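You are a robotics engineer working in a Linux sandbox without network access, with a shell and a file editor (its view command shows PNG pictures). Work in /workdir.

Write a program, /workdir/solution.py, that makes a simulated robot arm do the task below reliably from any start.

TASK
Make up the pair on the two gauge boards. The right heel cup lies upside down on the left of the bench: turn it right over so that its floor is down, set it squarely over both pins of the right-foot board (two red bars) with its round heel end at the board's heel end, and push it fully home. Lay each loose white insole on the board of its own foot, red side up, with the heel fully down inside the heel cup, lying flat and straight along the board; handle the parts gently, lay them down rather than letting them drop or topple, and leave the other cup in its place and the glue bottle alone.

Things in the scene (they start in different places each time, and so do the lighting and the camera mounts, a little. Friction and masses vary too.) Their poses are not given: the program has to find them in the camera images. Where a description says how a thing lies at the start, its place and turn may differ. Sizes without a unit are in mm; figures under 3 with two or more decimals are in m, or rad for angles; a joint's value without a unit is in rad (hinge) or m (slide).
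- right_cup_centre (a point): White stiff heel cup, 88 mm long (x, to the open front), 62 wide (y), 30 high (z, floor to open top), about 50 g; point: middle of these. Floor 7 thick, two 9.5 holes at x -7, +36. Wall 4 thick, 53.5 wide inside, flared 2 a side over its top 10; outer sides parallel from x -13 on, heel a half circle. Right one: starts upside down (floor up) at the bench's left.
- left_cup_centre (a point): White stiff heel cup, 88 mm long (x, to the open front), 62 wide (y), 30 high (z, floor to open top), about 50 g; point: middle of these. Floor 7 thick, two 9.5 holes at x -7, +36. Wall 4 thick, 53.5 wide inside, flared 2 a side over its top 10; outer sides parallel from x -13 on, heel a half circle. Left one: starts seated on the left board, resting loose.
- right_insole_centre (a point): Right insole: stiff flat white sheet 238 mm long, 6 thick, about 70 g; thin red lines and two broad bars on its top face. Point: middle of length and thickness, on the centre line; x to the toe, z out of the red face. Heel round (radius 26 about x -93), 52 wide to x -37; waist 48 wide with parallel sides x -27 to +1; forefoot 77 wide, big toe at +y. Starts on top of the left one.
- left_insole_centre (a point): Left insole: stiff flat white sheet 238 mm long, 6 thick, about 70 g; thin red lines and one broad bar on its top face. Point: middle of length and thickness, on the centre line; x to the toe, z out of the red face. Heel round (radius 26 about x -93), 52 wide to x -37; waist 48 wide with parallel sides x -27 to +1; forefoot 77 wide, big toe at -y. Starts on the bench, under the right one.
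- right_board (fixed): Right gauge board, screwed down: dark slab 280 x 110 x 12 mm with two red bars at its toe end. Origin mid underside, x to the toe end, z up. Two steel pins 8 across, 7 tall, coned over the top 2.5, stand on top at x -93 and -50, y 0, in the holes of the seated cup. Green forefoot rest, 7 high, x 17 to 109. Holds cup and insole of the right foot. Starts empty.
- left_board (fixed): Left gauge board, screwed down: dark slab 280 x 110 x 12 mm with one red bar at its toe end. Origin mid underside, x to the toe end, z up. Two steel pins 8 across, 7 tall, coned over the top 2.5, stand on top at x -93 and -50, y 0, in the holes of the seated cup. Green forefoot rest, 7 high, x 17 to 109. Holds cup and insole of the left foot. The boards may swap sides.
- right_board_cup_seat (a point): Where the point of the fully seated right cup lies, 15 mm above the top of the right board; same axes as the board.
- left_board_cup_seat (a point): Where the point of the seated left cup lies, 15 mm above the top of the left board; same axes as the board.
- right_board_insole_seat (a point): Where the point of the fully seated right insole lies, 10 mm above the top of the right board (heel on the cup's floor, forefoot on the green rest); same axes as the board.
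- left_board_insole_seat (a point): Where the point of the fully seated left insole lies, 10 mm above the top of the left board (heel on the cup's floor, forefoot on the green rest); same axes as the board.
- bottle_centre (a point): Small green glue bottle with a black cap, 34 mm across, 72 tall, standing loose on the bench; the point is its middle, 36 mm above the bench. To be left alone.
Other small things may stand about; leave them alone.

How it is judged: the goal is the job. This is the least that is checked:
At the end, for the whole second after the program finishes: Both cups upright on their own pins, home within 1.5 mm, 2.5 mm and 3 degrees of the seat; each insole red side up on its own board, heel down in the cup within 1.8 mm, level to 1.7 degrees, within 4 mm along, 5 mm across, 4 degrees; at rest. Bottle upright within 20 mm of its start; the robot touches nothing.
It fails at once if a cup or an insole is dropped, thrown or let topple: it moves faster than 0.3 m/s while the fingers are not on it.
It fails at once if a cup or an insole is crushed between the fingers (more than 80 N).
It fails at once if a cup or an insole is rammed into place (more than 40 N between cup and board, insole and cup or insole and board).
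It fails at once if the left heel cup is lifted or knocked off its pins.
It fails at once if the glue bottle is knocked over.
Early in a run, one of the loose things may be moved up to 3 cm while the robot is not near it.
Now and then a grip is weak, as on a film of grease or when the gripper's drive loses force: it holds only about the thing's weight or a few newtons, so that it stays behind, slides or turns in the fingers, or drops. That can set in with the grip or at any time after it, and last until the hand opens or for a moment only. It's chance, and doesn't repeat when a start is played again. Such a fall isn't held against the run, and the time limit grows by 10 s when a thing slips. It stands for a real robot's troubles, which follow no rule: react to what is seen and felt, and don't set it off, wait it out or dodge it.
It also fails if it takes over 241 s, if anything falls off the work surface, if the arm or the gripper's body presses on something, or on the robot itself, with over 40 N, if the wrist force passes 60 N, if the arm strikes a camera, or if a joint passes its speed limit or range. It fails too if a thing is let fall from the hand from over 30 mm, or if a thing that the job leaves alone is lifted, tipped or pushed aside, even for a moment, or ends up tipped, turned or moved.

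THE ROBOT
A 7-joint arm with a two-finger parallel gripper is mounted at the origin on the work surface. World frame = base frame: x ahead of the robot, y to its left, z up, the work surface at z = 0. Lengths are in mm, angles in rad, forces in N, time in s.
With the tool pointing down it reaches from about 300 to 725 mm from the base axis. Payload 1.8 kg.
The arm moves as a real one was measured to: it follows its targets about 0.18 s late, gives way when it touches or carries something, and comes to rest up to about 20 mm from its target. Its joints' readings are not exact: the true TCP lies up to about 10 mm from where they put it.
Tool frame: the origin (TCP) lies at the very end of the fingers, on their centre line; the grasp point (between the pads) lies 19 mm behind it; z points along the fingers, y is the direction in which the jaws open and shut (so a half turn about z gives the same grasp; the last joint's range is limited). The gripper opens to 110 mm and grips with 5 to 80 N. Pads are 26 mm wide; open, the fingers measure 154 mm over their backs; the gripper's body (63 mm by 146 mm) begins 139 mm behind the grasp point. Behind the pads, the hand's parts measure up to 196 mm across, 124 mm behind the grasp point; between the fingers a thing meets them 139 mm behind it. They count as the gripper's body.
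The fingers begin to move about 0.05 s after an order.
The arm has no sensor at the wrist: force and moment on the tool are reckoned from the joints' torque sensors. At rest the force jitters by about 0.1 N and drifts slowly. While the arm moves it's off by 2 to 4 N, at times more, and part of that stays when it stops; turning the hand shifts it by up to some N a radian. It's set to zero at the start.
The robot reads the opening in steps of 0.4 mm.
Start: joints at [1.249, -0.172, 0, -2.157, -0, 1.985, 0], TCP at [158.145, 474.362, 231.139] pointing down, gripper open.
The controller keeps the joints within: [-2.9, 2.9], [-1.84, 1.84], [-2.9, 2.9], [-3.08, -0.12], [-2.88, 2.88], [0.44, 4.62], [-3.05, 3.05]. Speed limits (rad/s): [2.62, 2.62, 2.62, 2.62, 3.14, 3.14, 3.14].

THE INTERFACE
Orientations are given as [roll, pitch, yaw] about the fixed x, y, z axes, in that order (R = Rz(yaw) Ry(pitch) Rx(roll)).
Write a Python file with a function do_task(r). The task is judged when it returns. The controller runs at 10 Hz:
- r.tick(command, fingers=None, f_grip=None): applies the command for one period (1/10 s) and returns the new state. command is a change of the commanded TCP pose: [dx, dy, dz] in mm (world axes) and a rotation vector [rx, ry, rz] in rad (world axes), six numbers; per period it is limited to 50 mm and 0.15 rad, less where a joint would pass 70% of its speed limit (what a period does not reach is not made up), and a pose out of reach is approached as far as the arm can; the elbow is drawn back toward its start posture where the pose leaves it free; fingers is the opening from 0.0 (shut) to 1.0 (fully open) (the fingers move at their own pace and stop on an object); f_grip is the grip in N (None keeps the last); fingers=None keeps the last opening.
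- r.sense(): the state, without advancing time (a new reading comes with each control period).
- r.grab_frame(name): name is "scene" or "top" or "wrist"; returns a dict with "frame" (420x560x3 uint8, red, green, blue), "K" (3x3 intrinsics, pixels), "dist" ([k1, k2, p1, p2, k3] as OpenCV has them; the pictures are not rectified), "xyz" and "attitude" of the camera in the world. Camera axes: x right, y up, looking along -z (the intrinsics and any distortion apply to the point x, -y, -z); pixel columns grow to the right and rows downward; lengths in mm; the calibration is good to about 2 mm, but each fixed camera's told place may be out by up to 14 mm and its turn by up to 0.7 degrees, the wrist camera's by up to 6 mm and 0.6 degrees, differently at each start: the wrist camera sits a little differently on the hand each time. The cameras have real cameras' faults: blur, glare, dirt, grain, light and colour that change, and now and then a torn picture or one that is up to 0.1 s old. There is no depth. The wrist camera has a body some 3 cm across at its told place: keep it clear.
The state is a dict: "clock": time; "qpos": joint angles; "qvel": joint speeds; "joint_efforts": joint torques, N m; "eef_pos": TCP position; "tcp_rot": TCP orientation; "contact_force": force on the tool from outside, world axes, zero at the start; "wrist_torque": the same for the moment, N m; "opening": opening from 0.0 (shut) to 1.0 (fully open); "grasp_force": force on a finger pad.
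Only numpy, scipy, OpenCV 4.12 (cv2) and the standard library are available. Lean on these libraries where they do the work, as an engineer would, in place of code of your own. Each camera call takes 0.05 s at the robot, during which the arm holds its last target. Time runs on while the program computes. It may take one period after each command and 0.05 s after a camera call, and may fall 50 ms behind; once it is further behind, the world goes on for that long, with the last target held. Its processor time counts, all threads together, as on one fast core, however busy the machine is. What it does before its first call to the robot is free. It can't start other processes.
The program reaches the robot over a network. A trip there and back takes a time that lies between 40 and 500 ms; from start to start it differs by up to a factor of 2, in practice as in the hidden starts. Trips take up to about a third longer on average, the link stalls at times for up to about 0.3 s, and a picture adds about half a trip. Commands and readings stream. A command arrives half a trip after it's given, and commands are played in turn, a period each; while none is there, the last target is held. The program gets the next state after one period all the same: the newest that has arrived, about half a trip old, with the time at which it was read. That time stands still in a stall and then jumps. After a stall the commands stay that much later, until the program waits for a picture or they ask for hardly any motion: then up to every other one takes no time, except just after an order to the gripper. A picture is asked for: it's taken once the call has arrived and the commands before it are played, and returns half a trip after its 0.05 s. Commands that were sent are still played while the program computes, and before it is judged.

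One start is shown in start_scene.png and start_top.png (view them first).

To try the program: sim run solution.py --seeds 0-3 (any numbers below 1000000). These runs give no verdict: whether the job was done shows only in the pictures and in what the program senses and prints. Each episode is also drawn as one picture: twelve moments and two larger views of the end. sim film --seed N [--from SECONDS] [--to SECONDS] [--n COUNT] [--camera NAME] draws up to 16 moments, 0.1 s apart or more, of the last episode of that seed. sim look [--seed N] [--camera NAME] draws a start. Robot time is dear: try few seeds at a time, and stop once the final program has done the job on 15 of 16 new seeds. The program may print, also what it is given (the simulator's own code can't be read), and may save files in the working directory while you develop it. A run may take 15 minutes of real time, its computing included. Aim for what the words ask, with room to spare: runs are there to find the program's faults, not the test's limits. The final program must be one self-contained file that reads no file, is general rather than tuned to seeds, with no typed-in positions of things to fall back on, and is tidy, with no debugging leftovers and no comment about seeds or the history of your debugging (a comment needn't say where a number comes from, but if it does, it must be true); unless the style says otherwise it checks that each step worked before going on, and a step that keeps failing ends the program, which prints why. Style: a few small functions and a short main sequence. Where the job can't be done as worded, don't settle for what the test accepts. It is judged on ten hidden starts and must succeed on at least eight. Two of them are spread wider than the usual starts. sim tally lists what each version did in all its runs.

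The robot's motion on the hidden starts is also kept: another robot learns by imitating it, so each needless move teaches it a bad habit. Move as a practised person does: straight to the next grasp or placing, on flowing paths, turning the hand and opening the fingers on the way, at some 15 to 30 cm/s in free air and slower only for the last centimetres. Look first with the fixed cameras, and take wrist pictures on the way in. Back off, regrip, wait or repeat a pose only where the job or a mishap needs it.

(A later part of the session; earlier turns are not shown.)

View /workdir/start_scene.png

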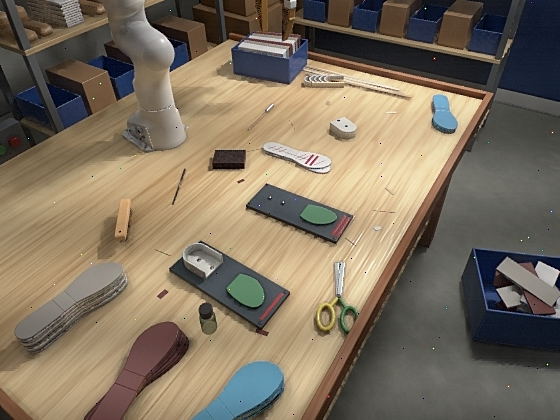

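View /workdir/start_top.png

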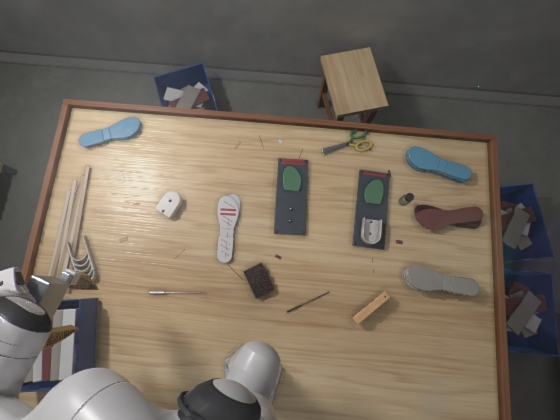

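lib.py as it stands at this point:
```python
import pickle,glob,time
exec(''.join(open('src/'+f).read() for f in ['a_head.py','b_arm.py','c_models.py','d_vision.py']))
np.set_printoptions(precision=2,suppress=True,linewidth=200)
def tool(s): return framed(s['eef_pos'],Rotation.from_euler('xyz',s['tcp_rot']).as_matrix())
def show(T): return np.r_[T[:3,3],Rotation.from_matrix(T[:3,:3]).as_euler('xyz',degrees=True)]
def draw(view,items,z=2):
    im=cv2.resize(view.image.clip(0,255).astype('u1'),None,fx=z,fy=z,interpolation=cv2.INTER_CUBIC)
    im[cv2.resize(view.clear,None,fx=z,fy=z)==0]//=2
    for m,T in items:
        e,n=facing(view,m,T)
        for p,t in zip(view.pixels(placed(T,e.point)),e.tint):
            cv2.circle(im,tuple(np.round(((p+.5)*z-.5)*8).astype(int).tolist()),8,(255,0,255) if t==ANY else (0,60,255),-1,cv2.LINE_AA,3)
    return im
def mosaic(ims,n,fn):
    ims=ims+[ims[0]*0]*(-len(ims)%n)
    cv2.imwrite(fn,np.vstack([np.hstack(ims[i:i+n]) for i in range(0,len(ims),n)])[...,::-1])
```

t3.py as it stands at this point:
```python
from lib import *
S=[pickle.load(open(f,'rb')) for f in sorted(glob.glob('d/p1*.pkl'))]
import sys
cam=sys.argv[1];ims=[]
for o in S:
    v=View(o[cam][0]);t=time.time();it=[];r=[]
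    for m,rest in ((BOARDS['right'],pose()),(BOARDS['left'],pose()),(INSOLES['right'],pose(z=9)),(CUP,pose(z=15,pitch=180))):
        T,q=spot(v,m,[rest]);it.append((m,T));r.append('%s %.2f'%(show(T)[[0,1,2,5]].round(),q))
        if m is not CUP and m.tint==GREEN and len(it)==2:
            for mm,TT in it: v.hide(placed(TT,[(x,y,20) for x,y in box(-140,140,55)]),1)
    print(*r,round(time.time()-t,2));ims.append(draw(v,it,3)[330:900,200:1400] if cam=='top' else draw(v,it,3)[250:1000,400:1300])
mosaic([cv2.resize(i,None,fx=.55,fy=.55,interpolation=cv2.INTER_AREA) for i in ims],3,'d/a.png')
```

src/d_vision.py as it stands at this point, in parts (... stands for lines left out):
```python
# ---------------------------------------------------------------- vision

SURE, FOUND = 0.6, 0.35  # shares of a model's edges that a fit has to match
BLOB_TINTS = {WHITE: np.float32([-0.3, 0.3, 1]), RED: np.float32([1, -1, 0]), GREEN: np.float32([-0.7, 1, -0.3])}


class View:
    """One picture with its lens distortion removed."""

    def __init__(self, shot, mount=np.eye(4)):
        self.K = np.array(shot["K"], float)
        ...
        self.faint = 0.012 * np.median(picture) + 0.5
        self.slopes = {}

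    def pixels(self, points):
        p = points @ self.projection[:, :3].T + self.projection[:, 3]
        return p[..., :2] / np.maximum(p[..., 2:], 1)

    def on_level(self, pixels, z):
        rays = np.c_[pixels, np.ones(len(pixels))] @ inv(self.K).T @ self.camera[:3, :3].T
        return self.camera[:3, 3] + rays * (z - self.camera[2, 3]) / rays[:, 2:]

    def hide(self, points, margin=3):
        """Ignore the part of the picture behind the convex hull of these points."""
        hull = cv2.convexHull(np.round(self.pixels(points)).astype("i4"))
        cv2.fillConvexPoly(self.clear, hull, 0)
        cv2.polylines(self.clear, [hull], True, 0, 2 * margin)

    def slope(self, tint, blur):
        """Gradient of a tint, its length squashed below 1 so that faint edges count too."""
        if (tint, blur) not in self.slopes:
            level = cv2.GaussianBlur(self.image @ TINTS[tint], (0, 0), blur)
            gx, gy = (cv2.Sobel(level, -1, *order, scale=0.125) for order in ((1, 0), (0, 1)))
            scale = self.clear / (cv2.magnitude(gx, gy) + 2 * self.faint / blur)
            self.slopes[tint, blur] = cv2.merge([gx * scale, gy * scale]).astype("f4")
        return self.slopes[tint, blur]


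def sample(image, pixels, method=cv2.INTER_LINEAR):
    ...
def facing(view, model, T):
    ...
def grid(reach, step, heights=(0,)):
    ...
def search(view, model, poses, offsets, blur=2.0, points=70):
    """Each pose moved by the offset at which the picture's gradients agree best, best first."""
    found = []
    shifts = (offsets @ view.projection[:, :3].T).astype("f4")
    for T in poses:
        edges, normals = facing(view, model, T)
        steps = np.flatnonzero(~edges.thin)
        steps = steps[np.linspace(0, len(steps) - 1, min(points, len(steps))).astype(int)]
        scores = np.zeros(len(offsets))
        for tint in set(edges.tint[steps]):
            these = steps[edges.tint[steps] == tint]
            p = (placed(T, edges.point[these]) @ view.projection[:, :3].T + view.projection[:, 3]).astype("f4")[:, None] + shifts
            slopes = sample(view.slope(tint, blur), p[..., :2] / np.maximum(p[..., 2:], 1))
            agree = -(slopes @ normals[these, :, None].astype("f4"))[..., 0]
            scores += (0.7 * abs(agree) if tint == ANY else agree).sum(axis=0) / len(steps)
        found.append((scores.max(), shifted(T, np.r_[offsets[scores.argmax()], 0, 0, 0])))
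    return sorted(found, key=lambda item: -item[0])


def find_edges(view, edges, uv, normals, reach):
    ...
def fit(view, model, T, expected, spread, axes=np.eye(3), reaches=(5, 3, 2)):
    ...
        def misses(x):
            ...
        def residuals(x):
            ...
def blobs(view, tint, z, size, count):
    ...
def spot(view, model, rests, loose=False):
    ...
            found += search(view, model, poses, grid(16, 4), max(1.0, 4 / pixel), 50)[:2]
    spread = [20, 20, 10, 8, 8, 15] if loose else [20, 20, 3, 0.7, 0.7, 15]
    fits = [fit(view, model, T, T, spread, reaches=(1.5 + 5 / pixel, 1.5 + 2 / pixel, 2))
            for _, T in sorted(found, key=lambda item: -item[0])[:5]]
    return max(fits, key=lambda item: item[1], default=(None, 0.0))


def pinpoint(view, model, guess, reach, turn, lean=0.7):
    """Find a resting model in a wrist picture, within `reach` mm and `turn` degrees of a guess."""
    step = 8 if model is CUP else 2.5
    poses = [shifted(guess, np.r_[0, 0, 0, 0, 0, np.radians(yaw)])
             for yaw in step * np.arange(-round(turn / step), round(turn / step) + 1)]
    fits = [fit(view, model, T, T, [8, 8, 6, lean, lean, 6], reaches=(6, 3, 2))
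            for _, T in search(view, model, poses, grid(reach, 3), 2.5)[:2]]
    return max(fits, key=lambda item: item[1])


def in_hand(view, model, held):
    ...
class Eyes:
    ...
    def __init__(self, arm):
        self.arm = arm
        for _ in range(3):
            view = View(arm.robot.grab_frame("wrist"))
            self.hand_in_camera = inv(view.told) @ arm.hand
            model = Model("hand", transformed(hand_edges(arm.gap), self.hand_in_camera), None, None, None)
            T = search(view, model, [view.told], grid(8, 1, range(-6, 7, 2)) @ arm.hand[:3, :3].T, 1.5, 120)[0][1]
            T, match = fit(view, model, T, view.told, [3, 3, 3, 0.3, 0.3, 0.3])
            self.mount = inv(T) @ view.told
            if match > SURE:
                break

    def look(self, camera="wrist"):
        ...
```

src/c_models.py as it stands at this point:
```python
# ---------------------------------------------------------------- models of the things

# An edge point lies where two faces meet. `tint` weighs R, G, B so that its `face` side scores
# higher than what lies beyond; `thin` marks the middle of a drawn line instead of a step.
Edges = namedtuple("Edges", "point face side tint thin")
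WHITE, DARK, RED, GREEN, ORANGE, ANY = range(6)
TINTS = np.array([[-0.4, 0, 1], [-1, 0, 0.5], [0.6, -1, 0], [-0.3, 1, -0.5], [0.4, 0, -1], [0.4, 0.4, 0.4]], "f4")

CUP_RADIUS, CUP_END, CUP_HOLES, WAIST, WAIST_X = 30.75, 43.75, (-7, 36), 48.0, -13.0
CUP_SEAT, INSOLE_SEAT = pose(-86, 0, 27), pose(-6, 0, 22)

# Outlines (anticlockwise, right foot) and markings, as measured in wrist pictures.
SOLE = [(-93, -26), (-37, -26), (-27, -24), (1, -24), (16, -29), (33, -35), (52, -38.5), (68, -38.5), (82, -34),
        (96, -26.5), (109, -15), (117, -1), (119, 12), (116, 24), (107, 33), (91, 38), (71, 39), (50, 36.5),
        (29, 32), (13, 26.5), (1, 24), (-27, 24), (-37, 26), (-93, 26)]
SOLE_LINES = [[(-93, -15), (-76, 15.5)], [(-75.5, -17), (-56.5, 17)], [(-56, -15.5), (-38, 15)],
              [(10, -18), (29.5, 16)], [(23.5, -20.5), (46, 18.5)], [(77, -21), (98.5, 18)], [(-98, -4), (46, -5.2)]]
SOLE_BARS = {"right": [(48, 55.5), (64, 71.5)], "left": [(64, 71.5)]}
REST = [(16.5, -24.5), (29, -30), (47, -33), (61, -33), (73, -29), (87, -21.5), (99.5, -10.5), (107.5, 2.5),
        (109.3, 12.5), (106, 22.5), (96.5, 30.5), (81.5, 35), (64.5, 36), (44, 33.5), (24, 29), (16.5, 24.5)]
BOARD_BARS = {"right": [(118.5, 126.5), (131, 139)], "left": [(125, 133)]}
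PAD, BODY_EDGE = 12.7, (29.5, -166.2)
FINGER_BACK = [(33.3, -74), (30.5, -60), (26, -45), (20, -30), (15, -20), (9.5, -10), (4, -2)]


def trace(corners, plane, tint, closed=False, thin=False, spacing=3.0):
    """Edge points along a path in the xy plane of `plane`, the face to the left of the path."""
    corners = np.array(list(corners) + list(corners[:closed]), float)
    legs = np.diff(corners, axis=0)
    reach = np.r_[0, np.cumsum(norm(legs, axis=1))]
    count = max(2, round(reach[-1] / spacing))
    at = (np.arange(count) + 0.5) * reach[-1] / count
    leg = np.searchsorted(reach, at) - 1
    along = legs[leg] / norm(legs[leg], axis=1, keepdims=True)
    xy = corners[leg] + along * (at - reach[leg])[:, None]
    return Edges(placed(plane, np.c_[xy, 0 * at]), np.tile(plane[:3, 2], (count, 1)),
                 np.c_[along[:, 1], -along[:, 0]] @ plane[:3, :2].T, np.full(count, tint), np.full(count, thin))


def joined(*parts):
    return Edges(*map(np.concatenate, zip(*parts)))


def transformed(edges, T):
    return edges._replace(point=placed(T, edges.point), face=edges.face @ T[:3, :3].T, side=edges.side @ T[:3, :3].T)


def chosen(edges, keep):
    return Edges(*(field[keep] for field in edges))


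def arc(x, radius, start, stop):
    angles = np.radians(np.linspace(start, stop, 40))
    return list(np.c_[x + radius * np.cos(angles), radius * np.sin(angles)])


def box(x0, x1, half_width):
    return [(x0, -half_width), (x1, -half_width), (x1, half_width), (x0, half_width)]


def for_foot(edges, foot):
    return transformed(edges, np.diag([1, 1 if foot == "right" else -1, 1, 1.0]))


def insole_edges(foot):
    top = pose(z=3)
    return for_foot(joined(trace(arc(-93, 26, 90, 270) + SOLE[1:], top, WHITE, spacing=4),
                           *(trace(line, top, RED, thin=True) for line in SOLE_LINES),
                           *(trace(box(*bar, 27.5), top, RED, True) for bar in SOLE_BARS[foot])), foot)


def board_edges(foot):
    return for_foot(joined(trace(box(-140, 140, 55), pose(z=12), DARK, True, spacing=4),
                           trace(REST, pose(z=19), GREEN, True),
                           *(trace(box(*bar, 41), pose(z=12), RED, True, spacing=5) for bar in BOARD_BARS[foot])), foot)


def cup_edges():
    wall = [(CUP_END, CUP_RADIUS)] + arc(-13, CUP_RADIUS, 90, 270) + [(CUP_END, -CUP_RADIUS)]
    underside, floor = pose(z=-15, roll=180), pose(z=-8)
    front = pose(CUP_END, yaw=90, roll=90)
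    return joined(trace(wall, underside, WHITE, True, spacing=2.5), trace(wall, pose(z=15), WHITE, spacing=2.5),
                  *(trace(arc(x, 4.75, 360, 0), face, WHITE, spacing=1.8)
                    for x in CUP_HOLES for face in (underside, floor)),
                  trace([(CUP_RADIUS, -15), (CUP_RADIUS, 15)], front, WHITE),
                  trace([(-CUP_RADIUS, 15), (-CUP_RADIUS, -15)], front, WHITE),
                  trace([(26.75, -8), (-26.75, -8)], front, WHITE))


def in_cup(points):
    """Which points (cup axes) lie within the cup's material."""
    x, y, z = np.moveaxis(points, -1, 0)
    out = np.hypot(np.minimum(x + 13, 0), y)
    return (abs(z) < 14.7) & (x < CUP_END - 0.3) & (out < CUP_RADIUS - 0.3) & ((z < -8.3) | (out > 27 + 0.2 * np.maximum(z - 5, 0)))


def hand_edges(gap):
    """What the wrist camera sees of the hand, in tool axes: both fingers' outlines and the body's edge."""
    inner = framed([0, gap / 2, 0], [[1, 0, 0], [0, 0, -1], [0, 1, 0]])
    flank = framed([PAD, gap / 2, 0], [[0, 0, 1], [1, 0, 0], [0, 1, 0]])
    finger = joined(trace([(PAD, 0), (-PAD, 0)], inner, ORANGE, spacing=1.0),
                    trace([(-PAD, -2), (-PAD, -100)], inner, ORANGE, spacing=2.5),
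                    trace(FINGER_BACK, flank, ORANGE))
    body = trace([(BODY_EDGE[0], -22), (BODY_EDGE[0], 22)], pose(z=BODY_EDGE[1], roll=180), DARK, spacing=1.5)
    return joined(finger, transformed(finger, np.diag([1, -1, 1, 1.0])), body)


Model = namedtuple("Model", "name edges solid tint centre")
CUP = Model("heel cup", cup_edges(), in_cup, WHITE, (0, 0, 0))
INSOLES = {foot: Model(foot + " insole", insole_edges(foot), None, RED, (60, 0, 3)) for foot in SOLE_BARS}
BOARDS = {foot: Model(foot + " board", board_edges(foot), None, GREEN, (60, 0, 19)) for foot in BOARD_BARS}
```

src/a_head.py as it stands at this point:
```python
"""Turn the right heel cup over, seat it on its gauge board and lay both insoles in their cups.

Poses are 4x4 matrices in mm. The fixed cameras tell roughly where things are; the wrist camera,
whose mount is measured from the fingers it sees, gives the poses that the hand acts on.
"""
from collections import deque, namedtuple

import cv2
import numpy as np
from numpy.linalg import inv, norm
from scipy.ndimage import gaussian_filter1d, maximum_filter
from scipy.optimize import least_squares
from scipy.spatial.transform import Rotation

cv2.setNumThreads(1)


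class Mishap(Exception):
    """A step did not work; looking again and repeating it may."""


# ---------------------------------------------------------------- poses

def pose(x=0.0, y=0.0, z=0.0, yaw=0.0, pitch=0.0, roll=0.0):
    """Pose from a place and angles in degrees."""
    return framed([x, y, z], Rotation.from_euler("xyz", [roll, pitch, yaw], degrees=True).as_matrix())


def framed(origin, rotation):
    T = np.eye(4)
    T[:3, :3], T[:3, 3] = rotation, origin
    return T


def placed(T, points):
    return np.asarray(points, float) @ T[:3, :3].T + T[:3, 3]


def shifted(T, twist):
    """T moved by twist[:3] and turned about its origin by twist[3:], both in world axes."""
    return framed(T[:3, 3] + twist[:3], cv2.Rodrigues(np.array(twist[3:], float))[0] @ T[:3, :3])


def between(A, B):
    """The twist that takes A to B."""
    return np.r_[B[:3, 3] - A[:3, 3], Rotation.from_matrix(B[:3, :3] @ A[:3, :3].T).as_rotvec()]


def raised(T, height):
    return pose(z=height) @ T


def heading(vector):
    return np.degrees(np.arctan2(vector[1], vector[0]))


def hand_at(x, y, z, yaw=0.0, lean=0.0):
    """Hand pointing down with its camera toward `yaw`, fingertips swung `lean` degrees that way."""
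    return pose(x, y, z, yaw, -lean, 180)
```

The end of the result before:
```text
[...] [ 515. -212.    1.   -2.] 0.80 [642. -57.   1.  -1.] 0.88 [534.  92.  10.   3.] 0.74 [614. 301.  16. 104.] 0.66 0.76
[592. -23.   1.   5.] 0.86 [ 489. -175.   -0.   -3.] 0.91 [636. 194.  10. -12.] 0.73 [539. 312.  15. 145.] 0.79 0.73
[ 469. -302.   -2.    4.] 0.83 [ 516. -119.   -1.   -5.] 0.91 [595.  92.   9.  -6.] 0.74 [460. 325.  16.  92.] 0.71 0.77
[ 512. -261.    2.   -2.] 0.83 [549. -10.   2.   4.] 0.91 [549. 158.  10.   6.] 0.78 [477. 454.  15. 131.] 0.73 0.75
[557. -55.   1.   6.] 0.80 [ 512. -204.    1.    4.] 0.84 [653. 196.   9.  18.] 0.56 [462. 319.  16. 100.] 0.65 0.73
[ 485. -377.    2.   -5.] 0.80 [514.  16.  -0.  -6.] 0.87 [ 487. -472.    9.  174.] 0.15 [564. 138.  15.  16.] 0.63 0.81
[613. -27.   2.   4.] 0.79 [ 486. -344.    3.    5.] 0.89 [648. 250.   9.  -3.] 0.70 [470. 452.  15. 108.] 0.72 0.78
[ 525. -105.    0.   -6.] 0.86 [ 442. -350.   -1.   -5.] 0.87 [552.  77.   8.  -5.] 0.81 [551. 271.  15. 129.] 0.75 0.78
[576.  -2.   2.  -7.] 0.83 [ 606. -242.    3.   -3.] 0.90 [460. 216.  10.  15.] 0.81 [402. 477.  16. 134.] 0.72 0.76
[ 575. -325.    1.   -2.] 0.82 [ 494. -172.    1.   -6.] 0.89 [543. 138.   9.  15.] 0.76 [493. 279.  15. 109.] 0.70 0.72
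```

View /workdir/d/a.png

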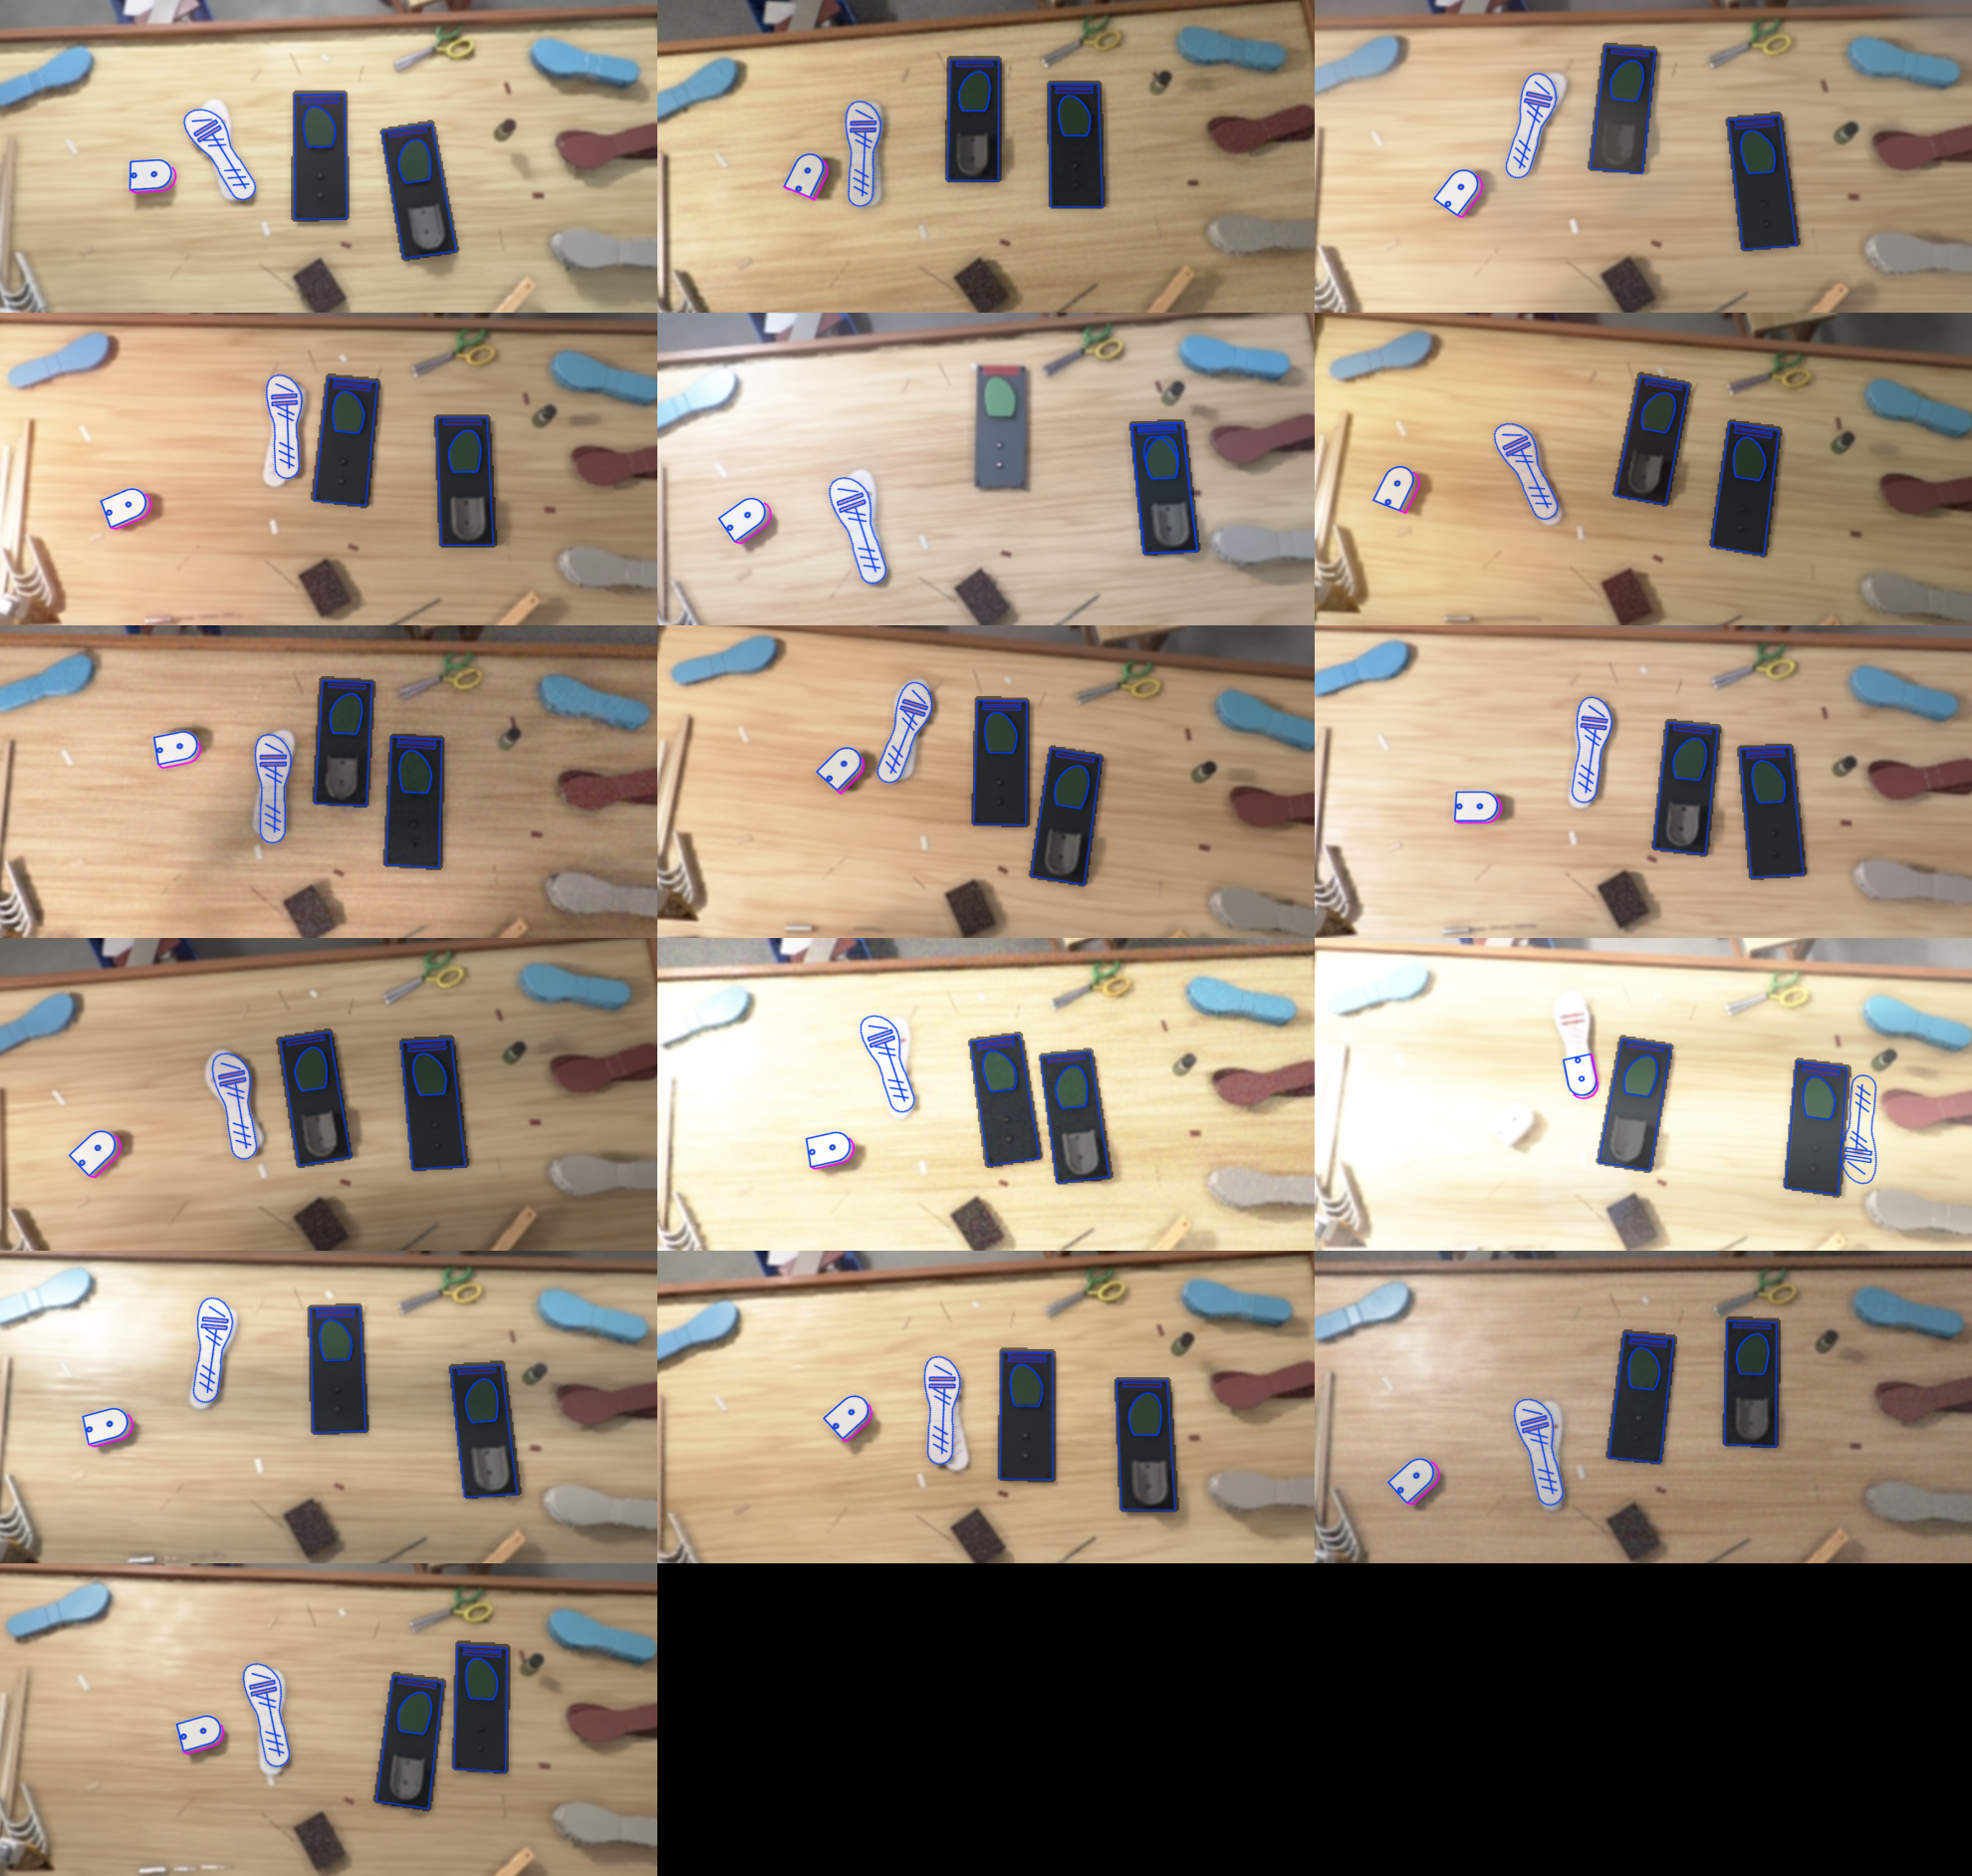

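```bash
cd /workdir; python3 - <<'E'
s=open('src/d_vision.py').read()
a=s.index('def blobs');b=s.index('def pinpoint')
s=s[:a]+'''def spot(view, model, rests, places, loose=False):
    """Find a model at any of the places, lying in one of the poses `rests` turned any way."""
    pixel = norm(view.camera[:3, 3] - places.mean(axis=0)) / view.K[0, 0]
    blur, turn = max(1.0, 4 / pixel), 15 if model is CUP else 6
    spread = [20, 20, 10, 8, 8, 15] if loose else [20, 20, 3, 0.7, 0.7, 15]
    fits = []
    for rest in rests:
        for _, T in search(view, model, [pose(yaw=yaw) @ rest for yaw in range(0, 360, turn)], places, blur, 40)[:6]:
            near = [shifted(T, np.r_[0, 0, 0, 0, 0, np.radians(turn * share)]) for share in (-0.4, 0, 0.4)]
            T = search(view, model, near, grid(6, 2), blur)[0][1]
            fits.append(fit(view, model, T, T, spread, reaches=(1.5 + 5 / pixel, 1.5 + 2 / pixel, 2)))
    return max(fits, key=lambda item: item[1])


'''+s[b:]
s=s.replace('BLOB_TINTS = {WHITE: np.float32([-0.3, 0.3, 1]), RED: np.float32([1, -1, 0]), GREEN: np.float32([-0.7, 1, -0.3])}\n','')
s=s.replace('''            p = (placed(T, edges.point[these]) @ view.projection[:, :3].T + view.projection[:, 3]).astype("f4")[:, None] + shifts
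            slopes = sample(view.slope(tint, blur), p[..., :2] / np.maximum(p[..., 2:], 1))
''','''            u, v, w = placed(view.projection @ T, edges.point[these]).T.astype("f4")[:, :, None] + shifts[:, None]
            slopes = cv2.remap(view.slope(tint, blur), u / w, v / w, cv2.INTER_LINEAR)
''').replace('shifts = (offsets @ view.projection[:, :3].T).astype("f4")','shifts = (view.projection[:, :3] @ offsets.T).astype("f4")')
s=s.replace('''    def on_level(self, pixels, z):
        rays = np.c_[pixels, np.ones(len(pixels))] @ inv(self.K).T @ self.camera[:3, :3].T
        return self.camera[:3, 3] + rays * (z - self.camera[2, 3]) / rays[:, 2:]

''','').replace('''        cv2.polylines(self.clear, [hull], True, 0, 2 * margin)
''','''        cv2.polylines(self.clear, [hull], True, 0, 2 * margin)
        self.slopes = {}
''').replace("self.image @ TINTS[tint]","cv2.transform(self.image, TINTS[tint, None])")
open('src/d_vision.py','w').write(s)
s=open('src/c_models.py').read()
s=s.replace('"name edges solid tint centre"','"name edges solid"').replace(", WHITE, (0, 0, 0))",")").replace(", RED, (60, 0, 3))",")").replace(", GREEN, (60, 0, 19))",")")
open('src/c_models.py','w').write(s)
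E
sed -i 's/None, None, None)/None)/; s/import gaussian_filter1d, maximum_filter/import gaussian_filter1d/' src/d_vision.py src/a_head.py
cat > t3.py <<'E'
from lib import *
S=[pickle.load(open(f,'rb')) for f in sorted(glob.glob('d/p1*.pkl'))]
import sys
cam=sys.argv[1];ims=[]
B=grid(800,7);B=B[(B[:,0]>280)&(abs(norm(B,axis=1)-570)<210)];print(len(B))
for o in S:
    v=View(o[cam][0]);t=time.time();it=[];r=[]
    for m,rest in ((BOARDS['left'],pose()),(BOARDS['right'],pose()),(INSOLES['right'],pose(z=9)),(CUP,pose(z=15,pitch=180))):
        T,q=spot(v,m,[rest],B);it.append((m,T));r.append('%s %.2f'%(show(T)[[0,1,2,5]].round(),q))
        v.hide(placed(T,m.edges.point),1)
    print(*r,round(time.time()-t,2))
E
OMP_NUM_THREADS=1 python3 t3.py scene & OMP_NUM_THREADS=1 python3 t3.py top > d/o.txt; wait; cat d/o.txt
```

```text
10218
[ 482. -219.    2.    6.] 0.69 [566. -10.   0.  -2.] 0.66 [575. 214.   9.  31.] 0.83 [528. 360.  16.  92.] 0.75 0.96
[ 559. -219.    1.   -6.] 0.63 [636.  -1.   1.  -6.] 0.69 [577. 259.   9.  -4.] 0.78 [536. 378.  15. 152.] 0.81 0.87
[ 478. -270.    3.    3.] 0.65 [654.  20.   1.  -8.] 0.49 [611. 240.  10. -15.] 0.56 [463. 388.  16. 144.] 0.78 1.03
[ 512. -293.   -2.    3.] 0.66 [598. -44.   0.  -5.] 0.61 [623.  97.   7.   5.] 0.75 [438. 416.  15. 116.] 0.84 1.19
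[ 470. -410.   -0.   -3.] 0.77 [642. -77.   1.  -5.] 0.63 [437. 244.   9.  15.] 0.81 [482. 473.  15. 123.] 0.82 1.19
[ 521. -227.    3.   -4.] 0.65 [612. -13.   2.  -6.] 0.68 [510. 263.  10.  32.] 0.75 [441. 537.  16. 164.] 0.76 1.1
[624. -54.   1. 179.] 0.67 [ 520. -210.    1.   -2.] 0.68 [535. 101.  10.   3.] 0.81 [614. 313.  16. 104.] 0.92 1.05
[ 485. -168.    1.   -4.] 0.74 [593. -16.   3.   6.] 0.64 [634. 207.  10. -13.] 0.79 [537. 330.  15. 144.] 0.87 1.09
[ 526. -109.    1.   -5.] 0.75 [ 479. -295.    1.    4.] 0.70 [602. 110.  10.  -5.] 0.81 [463. 347.  16.  93.] 0.82 1.07
[ 541. -272.    2.   -1.] 0.61 [574. -26.   0.   4.] 0.59 [568. 145.   8.   6.] 0.38 [309. 624.  15.  26.] 0.53 1.06
[ 493. -206.    2.    4.] 0.72 [536. -50.  -2.   5.] 0.72 [627. 207.  11.  18.] 0.85 [434. 333.  16. 102.] 0.73 1.11
[520.  -1.  -0.  -7.] 0.67 [ 494. -394.    2.   -5.] 0.64 [645. 146.   8.  13.] 0.89 [458. 260.  15. 138.] 0.90 1.07
[ 483. -351.    2.    5.] 0.69 [609. -28.  -1.   3.] 0.70 [640. 257.  11.  -3.] 0.76 [461. 466.  16. 108.] 0.86 1.13
[ 460. -371.    0.   -5.] 0.70 [ 543. -129.    0.   -6.] 0.65 [562.  56.   6.  -5.] 0.84 [563. 243.  15. 130.] 0.85 1.11
[ 591. -251.   -1.   -1.] 0.67 [566. -17.   0.  -7.] 0.67 [448. 203.   9.  15.] 0.82 [393. 458.  15. 134.] 0.83 1.06
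[ 499. -182.    0.   -6.] 0.70 [ 578. -335.   -0.   -2.] 0.67 [545. 134.  10.  15.] 0.83 [497. 276.  16. 110.] 0.85 1.09
10218
[ 461. -190.   -3.    6.] 0.91 [546.  17.  -1.  -1.] 0.81 [560. 232.   9.  31.] 0.69 [514. 378.  15.  91.] 0.74 1.15
[653.  -6.   2.  -6.] 0.89 [ 573. -223.    3.   -6.] 0.86 [600. 245.  10.  -5.] 0.82 [560. 363.  15. 152.] 0.80 1.02
[664.  13.   3.  -7.] 0.88 [ 493. -275.    2.    3.] 0.85 [632. 216.  10. -15.] 0.76 [490. 358.  15. 144.] 0.74 0.99
[ 512. -297.    4.    1.] 0.91 [595. -40.   2.  -4.] 0.84 [626.  96.  10.   5.] 0.74 [436. 425.  15. 115.] 0.70 1.02
[ 464. -398.    0.   -4.] 0.85 [639. -69.  -1.  -7.] 0.65 [443. 250.   8.  15.] 0.72 [490. 482.  15. 122.] 0.75 1.04
[612. -16.  -1.  -6.] 0.90 [ 519. -225.   -2.   -5.] 0.85 [520. 249.   8.  31.] 0.80 [457. 518.  15. 164.] 0.77 0.96
[642. -57.   1.  -1.] 0.88 [ 515. -212.    1.   -2.] 0.80 [534.  92.  10.   3.] 0.74 [614. 301.  16. 104.] 0.66 0.88
[ 489. -175.   -0.   -3.] 0.91 [592. -23.   1.   5.] 0.86 [636. 194.  10. -12.] 0.73 [539. 312.  15. 145.] 0.79 0.91
[ 516. -119.   -1.   -5.] 0.91 [ 469. -302.   -2.    4.] 0.83 [595.  92.   9.  -6.] 0.74 [460. 325.  16.  92.] 0.72 0.87
[549. -10.   2.   4.] 0.91 [ 512. -261.    3.   -2.] 0.83 [549. 158.  10.   6.] 0.78 [477. 454.  15. 130.] 0.73 0.93
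[ 512. -204.    1.    4.] 0.84 [556. -55.   1.   6.] 0.82 [653. 196.   9.  18.] 0.56 [462. 319.  16. 100.] 0.65 0.95
[514.  16.  -0.  -6.] 0.87 [ 485. -377.    2.   -5.] 0.80 [642. 159.  10.  13.] 0.55 [453. 273.  15. 140.] 0.44 0.91
[ 486. -344.    3.    5.] 0.89 [613. -27.   2.   4.] 0.79 [648. 250.   9.  -3.] 0.71 [470. 452.  15. 108.] 0.72 0.95
[ 442. -350.   -1.   -5.] 0.87 [ 526. -105.    0.   -6.] 0.86 [552.  77.   8.  -5.] 0.80 [551. 271.  15. 129.] 0.75 0.95
[ 606. -242.    3.   -3.] 0.90 [576.  -2.   2.  -7.] 0.83 [460. 216.  10.  15.] 0.81 [402. 477.  16. 134.] 0.72 0.95
[ 494. -172.    1.   -6.] 0.89 [ 575. -325.    1.   -2.] 0.82 [543. 138.   9.  15.] 0.76 [493. 279.  15. 109.] 0.70 0.87
```

```bash
cd /workdir; cat > src/e_task.py <<'E'
# ---------------------------------------------------------------- the job

# How the cup can lie, by the pitch from upright; the hand's lean changes by the same angle.
UPRIGHT, ON_END, OVER = pose(z=15), pose(z=CUP_END, pitch=90), pose(z=15, pitch=180)
INSOLE_GRIP = hand_at(WAIST_X, 0, -1.5)
BENCH = np.array([place for place in grid(800, 7) if place[0] > 280 and 360 < norm(place) < 780])
CARRY_HEIGHT = 80.0


def cup_grip(lean):
    """The hand on the cup's parallel sides, in cup axes, its fingertips clear of floor and rim."""
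    x, z = (20, -1) if lean > 100 else (14, 0) if lean > 35 else (6, -3)
    return hand_at(x, 0, z, 0, lean)


def lying(cup):
    return max((UPRIGHT, ON_END, OVER), key=lambda rest: rest[2, :3] @ cup[2, :3])


def backed(hand, distance):
    return hand @ pose(z=-distance)


def at_height(hand, z):
    return raised(hand, max(0, z - hand[2, 3]))


def tilt(T):
    return np.degrees(np.arccos(min(1, T[2, 2])))


def survey(eyes):
    """Rough poses of both boards, the upper insole and the loose cup, from the fixed cameras."""
    views = [eyes.look("top"), eyes.look("scene")]
    poses = []
    for model, rest in ((BOARDS["left"], pose()), (BOARDS["right"], pose()), (INSOLES["right"], pose(z=9)), (CUP, OVER)):
        T, match = spot(views[0], model, [rest], BENCH)
        if match < SURE:
            other, other_match = spot(views[1], model, [rest], BENCH)
            if other_match > match + 0.15:
                T, match = other, other_match
        if match < FOUND:
            raise Mishap(f"the fixed cameras do not show the {model.name}")
        for view in views:
            view.hide(placed(T, model.edges.point), 1)
        poses.append(T)
    return dict(left=poses[0], right=poses[1]), poses[2], poses[3]


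def free_spot(cup, boards, insole):
    """The place nearest the cup, facing across the arm, where there is room and reach to turn it over."""
    taken = np.vstack([placed(insole, INSOLES["right"].edges.point)] +
                      [placed(boards[foot], BOARDS[foot].edges.point) for foot in boards])[::4, :2]
    places = grid(300, 15)[:, :2] + cup[:2, 3]
    radii = norm(places, axis=1)
    camera = places + 215 * places[:, ::-1] * [1, -1] / radii[:, None]
    room = norm(places[:, None] - taken, axis=2).min(axis=1)
    good = (abs(radii - 535) < 55) & (room > 75) & (norm(camera - (boards["left"] @ CUP_SEAT)[:2, 3], axis=1) > 110)
    place = places[np.argmin(norm(places - cup[:2, 3], axis=1) + 1000 * ~good)]
    return pose(*place, yaw=heading(place) - 90)


def plan_cup(arm, cup, seat, spot_):
    """A grip on the cup and the pose to bring it to: its seat if the arm can, else a step nearer."""
    turned = pose(*spot_[:2, 3], yaw=heading(seat[:3, 0]))
    if lying(cup) is OVER:
        options = [(lean, spot_ @ ON_END) for lean in (135, 150, 120)]
    elif lying(cup) is UPRIGHT:
        options = [(0, seat), (0, turned @ UPRIGHT)]
    elif norm(between(cup, spot_ @ ON_END) * [1, 1, 0, 0, 0, 100]) < 45:
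        options = [(lean, seat) for lean in (30, 25, 20)] + [(45, spot_ @ UPRIGHT)]
    else:
        options = [(90, spot_ @ ON_END)]
    for lean, goal in options:
        for side in (0,) if goal is seat else (0, 180):
            grip = cup_grip(lean) @ pose(yaw=side)
            if arm.can_reach(cup @ grip, raised(goal @ grip, 40), goal @ grip):
                return grip, goal
    raise Mishap("the arm cannot reach the cup as it lies")


def sight(eyes, model, guess, reach, turn, lean=0.7):
    """A wrist picture that shows the model near the guess, and the model's pose."""
    for _ in range(3):
        view = eyes.look()
        T, match = pinpoint(view, model, guess, reach, turn, lean)
        if match > FOUND:
            return T
    raise Mishap(f"the {model.name} is not where it was expected")


def pick_cup(arm, eyes, cup, grip, via):
    """Look at the cup on the way in, from a steeper angle than the grip's, and take it."""
    lean = np.degrees(np.arcsin((cup @ grip)[2, 0]))
    arm.jaws = 100
    arm.move(*via, at_height(backed(cup @ grip, 45), cup[2, 3] + 60) @ pose(pitch=np.clip(-lean, -18, 18)))
    arm.settle(5, 6)
    cup = sight(eyes, CUP, cup, 48, 16)
    arm.move(backed(cup @ grip, 35), cup @ grip, speed=120)
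    arm.settle(2.0)
    held = inv(arm.hand) @ cup
    arm.grip(2 * CUP_RADIUS, 40)
    return inv(grip) @ pose(*(grip @ held)[:3, 3] * [1, 0, 1])


def check_held(eyes, view, model, held):
    held, match = in_hand(view, model, held)
    if match < FOUND:
        raise Mishap(f"the {model.name} has shifted in the fingers")
    return held


def set_down(arm, eyes, held, goal):
    """Turn the held cup on the way and stand it on the bench."""
    hand = goal @ inv(held)
    arm.move(raised(arm.goal, 50), raised(hand, 50), raised(hand, 20))
    arm.settle(5, 4)
    held = check_held(eyes, eyes.look(), CUP, held)
    arm.move(raised(goal @ inv(held), 10), speed=100)
    if not arm.press(30, 4):
        raise Mishap("the cup did not meet the bench")
    arm.relax()
    cup = arm.hand @ held
    arm.release(100)
    return shifted(goal, between(goal, cup) * [1, 1, 1, 0, 0, 1])


def seat_part(arm, eyes, model, held, board, foot):
    """Carry the held part over its board, line it up with its seat and lower it until it is home."""
    seat, lead_in, force, view_from = SEATING[model.name]
    hover = board @ view_from @ seat @ inv(held)
    arm.move(at_height(raised(arm.goal, 30), CARRY_HEIGHT), at_height(hover, CARRY_HEIGHT), hover)
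    arm.settle(4, 8)
    view = eyes.look()
    held = check_held(eyes, view, model, held)
    view.hide(placed(view.hand @ held, model.edges.point))
    board, match = pinpoint(view, BOARDS[foot], board, 36, 7.5)
    if match < FOUND:
        raise Mishap(f"the {foot} board is not in sight")
    home = board @ seat @ inv(held)
    arm.move(board @ lead_in @ seat @ inv(held), speed=100)
    arm.settle(1.0)
    arm.press(lead_in[2, 3] + 25, force)
    note("pressed", between(home, arm.hand), arm.force)
    arm.relax()
    note("relaxed", between(home, arm.hand), arm.force)
    arm.release(arm.gap + 20)
    view = eyes.look()
    T, match = fit(view, model, board @ seat, board @ seat, [3, 3, 3, 2, 2, 2])
    note("seated", between(board @ seat, T), match)
    return board


SEATING = {CUP.name: (CUP_SEAT, pose(z=11), 10, pose(z=35)),
           **{m.name: (INSOLE_SEAT, pose(1, 0, 27), 5, pose(15, 0, 48)) for m in INSOLES.values()}}


def pick_insole(arm, eyes, model, insole, via, reach, turn):
    arm.move(*via, raised(insole @ pose(12) @ INSOLE_GRIP, 62))
    arm.jaws = 70
    arm.settle(5, 6)
    insole = sight(eyes, model, insole, reach, turn)
    hand = insole @ INSOLE_GRIP
    arm.move(raised(hand, 20), raised(hand, 4), speed=120)
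    arm.move(hand)
    arm.settle(0.8)
    held = inv(arm.hand) @ insole
    note("insole grip", between(hand, arm.hand), arm.force)
    arm.grip(WAIST, 50)
    return insole, inv(INSOLE_GRIP) @ pose(*(INSOLE_GRIP @ held)[:3, 3] * [1, 0, 1])


def do_task(r):
    arm = Arm(r)
    eyes = Eyes(arm)
    boards, insole, cup = survey(eyes)
    spot_ = free_spot(cup, boards, insole)
    via = []
    while True:
        seat = boards["right"] @ CUP_SEAT
        grip, goal = plan_cup(arm, cup, seat, spot_)
        held = pick_cup(arm, eyes, cup, grip, via)
        if goal is seat:
            break
        cup = set_down(arm, eyes, held, goal)
        via = [at_height(backed(arm.goal, 40), 100)]
    board = seat_part(arm, eyes, CUP, held, boards["right"], "right")
    boards = dict(right=board, left=board @ inv(boards["right"]) @ boards["left"])
    for foot in ("right", "left"):
        via = [at_height(arm.goal, CARRY_HEIGHT)]
        insole, held = pick_insole(arm, eyes, INSOLES[foot], insole, via, 48, 10 if foot == "right" else 20)
        seat_part(arm, eyes, INSOLES[foot], held, boards[foot], foot)
        insole = raised(insole, -6)
    arm.move(at_height(arm.goal, CARRY_HEIGHT))
E
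cat > src/z_dev.py <<'E'

# ---- development recorder
import pickle,time as _t,traceback
np.set_printoptions(precision=2,suppress=True,linewidth=200)
REC=dict(ticks=[],shots=[],fits=[]);_A=[]
def _show(T): return np.r_[T[:3,3],Rotation.from_matrix(T[:3,:3]).as_euler('xyz',degrees=True)]
def note(tag,*a):
    a=[np.r_[x[:3],np.degrees(x[3:])] if getattr(x,'shape',0)==(6,) else _show(x) if getattr(x,'shape',0)==(4,4) else round(x,2) if isinstance(x,float) else x for x in a]
    print('%5.1f #%d'%(_A[0].state['clock'] if _A else 0,len(REC['ticks'])),tag,*a)
class _R:
    def __init__(s,r): s.r=r
    def sense(s): return s.r.sense()
    def tick(s,c,f,g):
        st=s.r.tick(c,f,g);REC['ticks'].append((c,_A[0].goal,st,f));return st
    def grab_frame(s,n):
        f=s.r.grab_frame(n);REC['shots'].append((n,f,s.r.sense(),len(REC['ticks'])));return f
def _wrap(name):
    f=globals()[name]
    def g(view,model,*a,**k):
        T,m=f(view,model,*a,**k);W=view.hand@T if name=='in_hand' else T
        REC['fits'].append((name,model.name,len(REC['shots'])-1,view.camera,view.clear.copy(),W,m,a if name!='spot' else None))
        note(name+' '+model.name,T if name!='in_hand' else between(a[0],T),m);return T,m
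    globals()[name]=g
for _n in ('spot','pinpoint','in_hand','check_fit'):
    if _n in globals():_wrap(_n)
_ai=Arm.__init__
def _init(s,r): _A.append(s);_ai(s,r)
Arm.__init__=_init
_se=Arm.settle
def _settle(s,w,*a):
    n=len(REC['ticks']);_se(s,w,*a)
    if w<3:note('settle %.1f n=%d'%(w,len(REC['ticks'])-n),between(s.goal,s.hand))
Arm.settle=_settle
_gr=Arm.grip
def _grip(s,*a):
    try:_gr(s,*a)
    finally:note('grip',s.gap,s.state['grasp_force'],between(s.goal,s.hand),s.force)
Arm.grip=_grip
_do=do_task
def do_task(r):
    try:_do(_R(r))
    except Exception: print(traceback.format_exc()[-900:])
    for n in ('top','scene'): REC['shots'].append((n,r.grab_frame(n),r.sense(),-1))
    tag='%04d'%(abs(hash(tuple(REC['shots'][-2][1]['xyz'])))%10000);print('rec',tag)
    pickle.dump(REC,open('d/r%s.pkl'%tag,'wb'))
E
cat > build.sh <<'E'
cd /workdir; cat src/a_head.py src/b_arm.py src/c_models.py src/d_vision.py src/e_task.py > solution.py; cat solution.py src/z_dev.py > dev.py
E
cat > rv.py <<'E'
from lib import *
import sys
M={m.name:m for m in [CUP,*INSOLES.values(),*BOARDS.values()]}
def panels(tag,z=1):
    R=pickle.load(open('d/r%s.pkl'%tag,'rb'));ims=[]
    for i,(n,f,s,k) in enumerate(R['shots']):
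        fs=[x for x in R['fits'] if x[2]==i]
        if n!='wrist' and k>=0 or i==0: continue
        v=View(f)
        if fs: v=View(f,inv(v.told)@fs[0][3])
        im=draw(v,[(M[x[1]],x[5]) for x in fs],2)
        cv2.putText(im,'%s %d t%.1f '%(tag,i,s['clock'])+' '.join('%.2f'%x[6] for x in fs),(10,820),0,1,(255,255,0),2)
        ims.append(im[:,200:920] if n=='wrist' else cv2.resize(im[100:520,400:760] if n=='top' else im[180:730,360:832],(720,840)))
    return ims
if __name__=='__main__':
    mosaic([cv2.resize(i,None,fx=.7,fy=.7,interpolation=cv2.INTER_AREA) for t in sys.argv[1:] for i in panels(t)],4,'d/a.png')
E
sh build.sh; sim run dev.py --seeds 1
```

```text
seed 1: ran (37.23 s, 1.31 s of it while the program computed)
  peaks (forces smoothed over 0.04 s; joint_speed as a share of its limit): {'wrist_N': 12.36, 'joint_speed': 0.46}
  printed:
      0.6 #0 spot left board [ 461.41 -190.44   -2.87    0.35    0.29    6.13] 0.91
      0.6 #0 spot right board [546.44  16.89  -1.17  -0.02   0.12  -1.16] 0.81
      0.6 #0 spot right insole [560.19 232.46   9.07   0.04  -0.14  30.99] 0.69
      0.6 #0 spot heel cup [ 513.65  378.42   15.39 -179.99   -0.04   91.15] 0.75
      5.8 #39 pinpoint heel cup [554.2  348.18  20.38 179.79   0.17  90.22] 0.78
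      7.9 #60 settle 2.0 n=9 [ 1.66  0.73 -0.11 -0.11 -0.15  0.07]
      8.4 #65 grip 59.57 40.0 [ 0.38  0.24 -0.38 -0.08 -0.05  0.04] [-2.92  2.2   1.55]
     11.9 #98 in_hand heel cup [2.16 0.44 0.67 0.09 0.41 0.28] 0.78
     17.1 #147 pinpoint heel cup [484.55 324.16  42.48 173.91  89.66 111.92] 0.61
     19.8 #174 settle 2.0 n=15 [-1.44  0.25  1.35 -0.28 -0.06  0.1 ]
     20.3 #179 grip 60.27 39.67 [-0.74  0.35  1.02 -0.24  0.14 -0.02] [-2.93 -0.28 -0.25]
     24.4 #217 in_hand heel cup [ 0.11 -0.2  -1.02 -0.25  2.09  0.19] 0.67
     24.4 #217 pinpoint right board [568.07  -1.53   3.76   0.54  -1.12  -2.16] 0.91
     27.2 #245 settle 1.0 n=20 [-0.32  0.07  0.84 -0.11 -0.01  0.17]
     28.9 #261 pressed [10.5   1.76 10.18 -0.2  -1.95  0.76] [-6.09  1.54  8.78]
     29.0 #263 relaxed [12.61  2.   10.1  -0.21 -2.34  0.79] [-5.61  2.55 10.64]
     29.6 #266 seated [-0.02 -2.43 -0.47  0.18 -0.16  0.91] 0.14
     32.1 #289 pinpoint right insole [579.98 214.48  13.17   0.14  -0.29  29.51] 0.92
     35.0 #317 settle 0.8 n=14 [-0.1   0.42  0.65 -0.    0.03 -0.07]
     35.0 #317 insole grip [-0.1   0.42  0.65 -0.    0.03 -0.07] [-1.65 -0.51  0.26]
     35.5 #322 grip 43.8 50.0 [-0.12  0.23  0.4   0.    0.03 -0.03] [-2.26 -0.28  1.82]
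    Traceback (most recent call last):
      File "/workdir/dev.py", line 811, in do_task
        try:_do(_R(r))
            ~~~^^^^^^^
      File "/workdir/dev.py", line 767, in do_task
        insole, held = pick_insole(arm, eyes, INSOLES[foot], insole, via, 48, 10 if foot == "right" else 20)
                       ~~~~~~~~~~~^^^^^^^^^^^^^^^^^^^^^^^^^^^^^^^^^^^^^^^^^^^^^^^^^^^^^^^^^^^^^^^^^^^^^^^^^^
      File "/workdir/dev.py", line 745, in pick_insole
        arm.grip(WAIST, 50)
        ~~~~~~~~^^^^^^^^^^^
      File "/workdir/dev.py", line 806, in _grip
        try:_gr(s,*a)
            ~~~^^^^^^
      File "/workdir/dev.py", line 244, in grip
        raise Mishap(f"the fingers closed to {self.gap:.0f} mm instead of {width:.0f}")
    program.Mishap: the fingers closed to 44 mm instead of 48
    
    rec 6509
seed 1 drawn, picture: /workdir/pics/film_19_1.png
1 run
```

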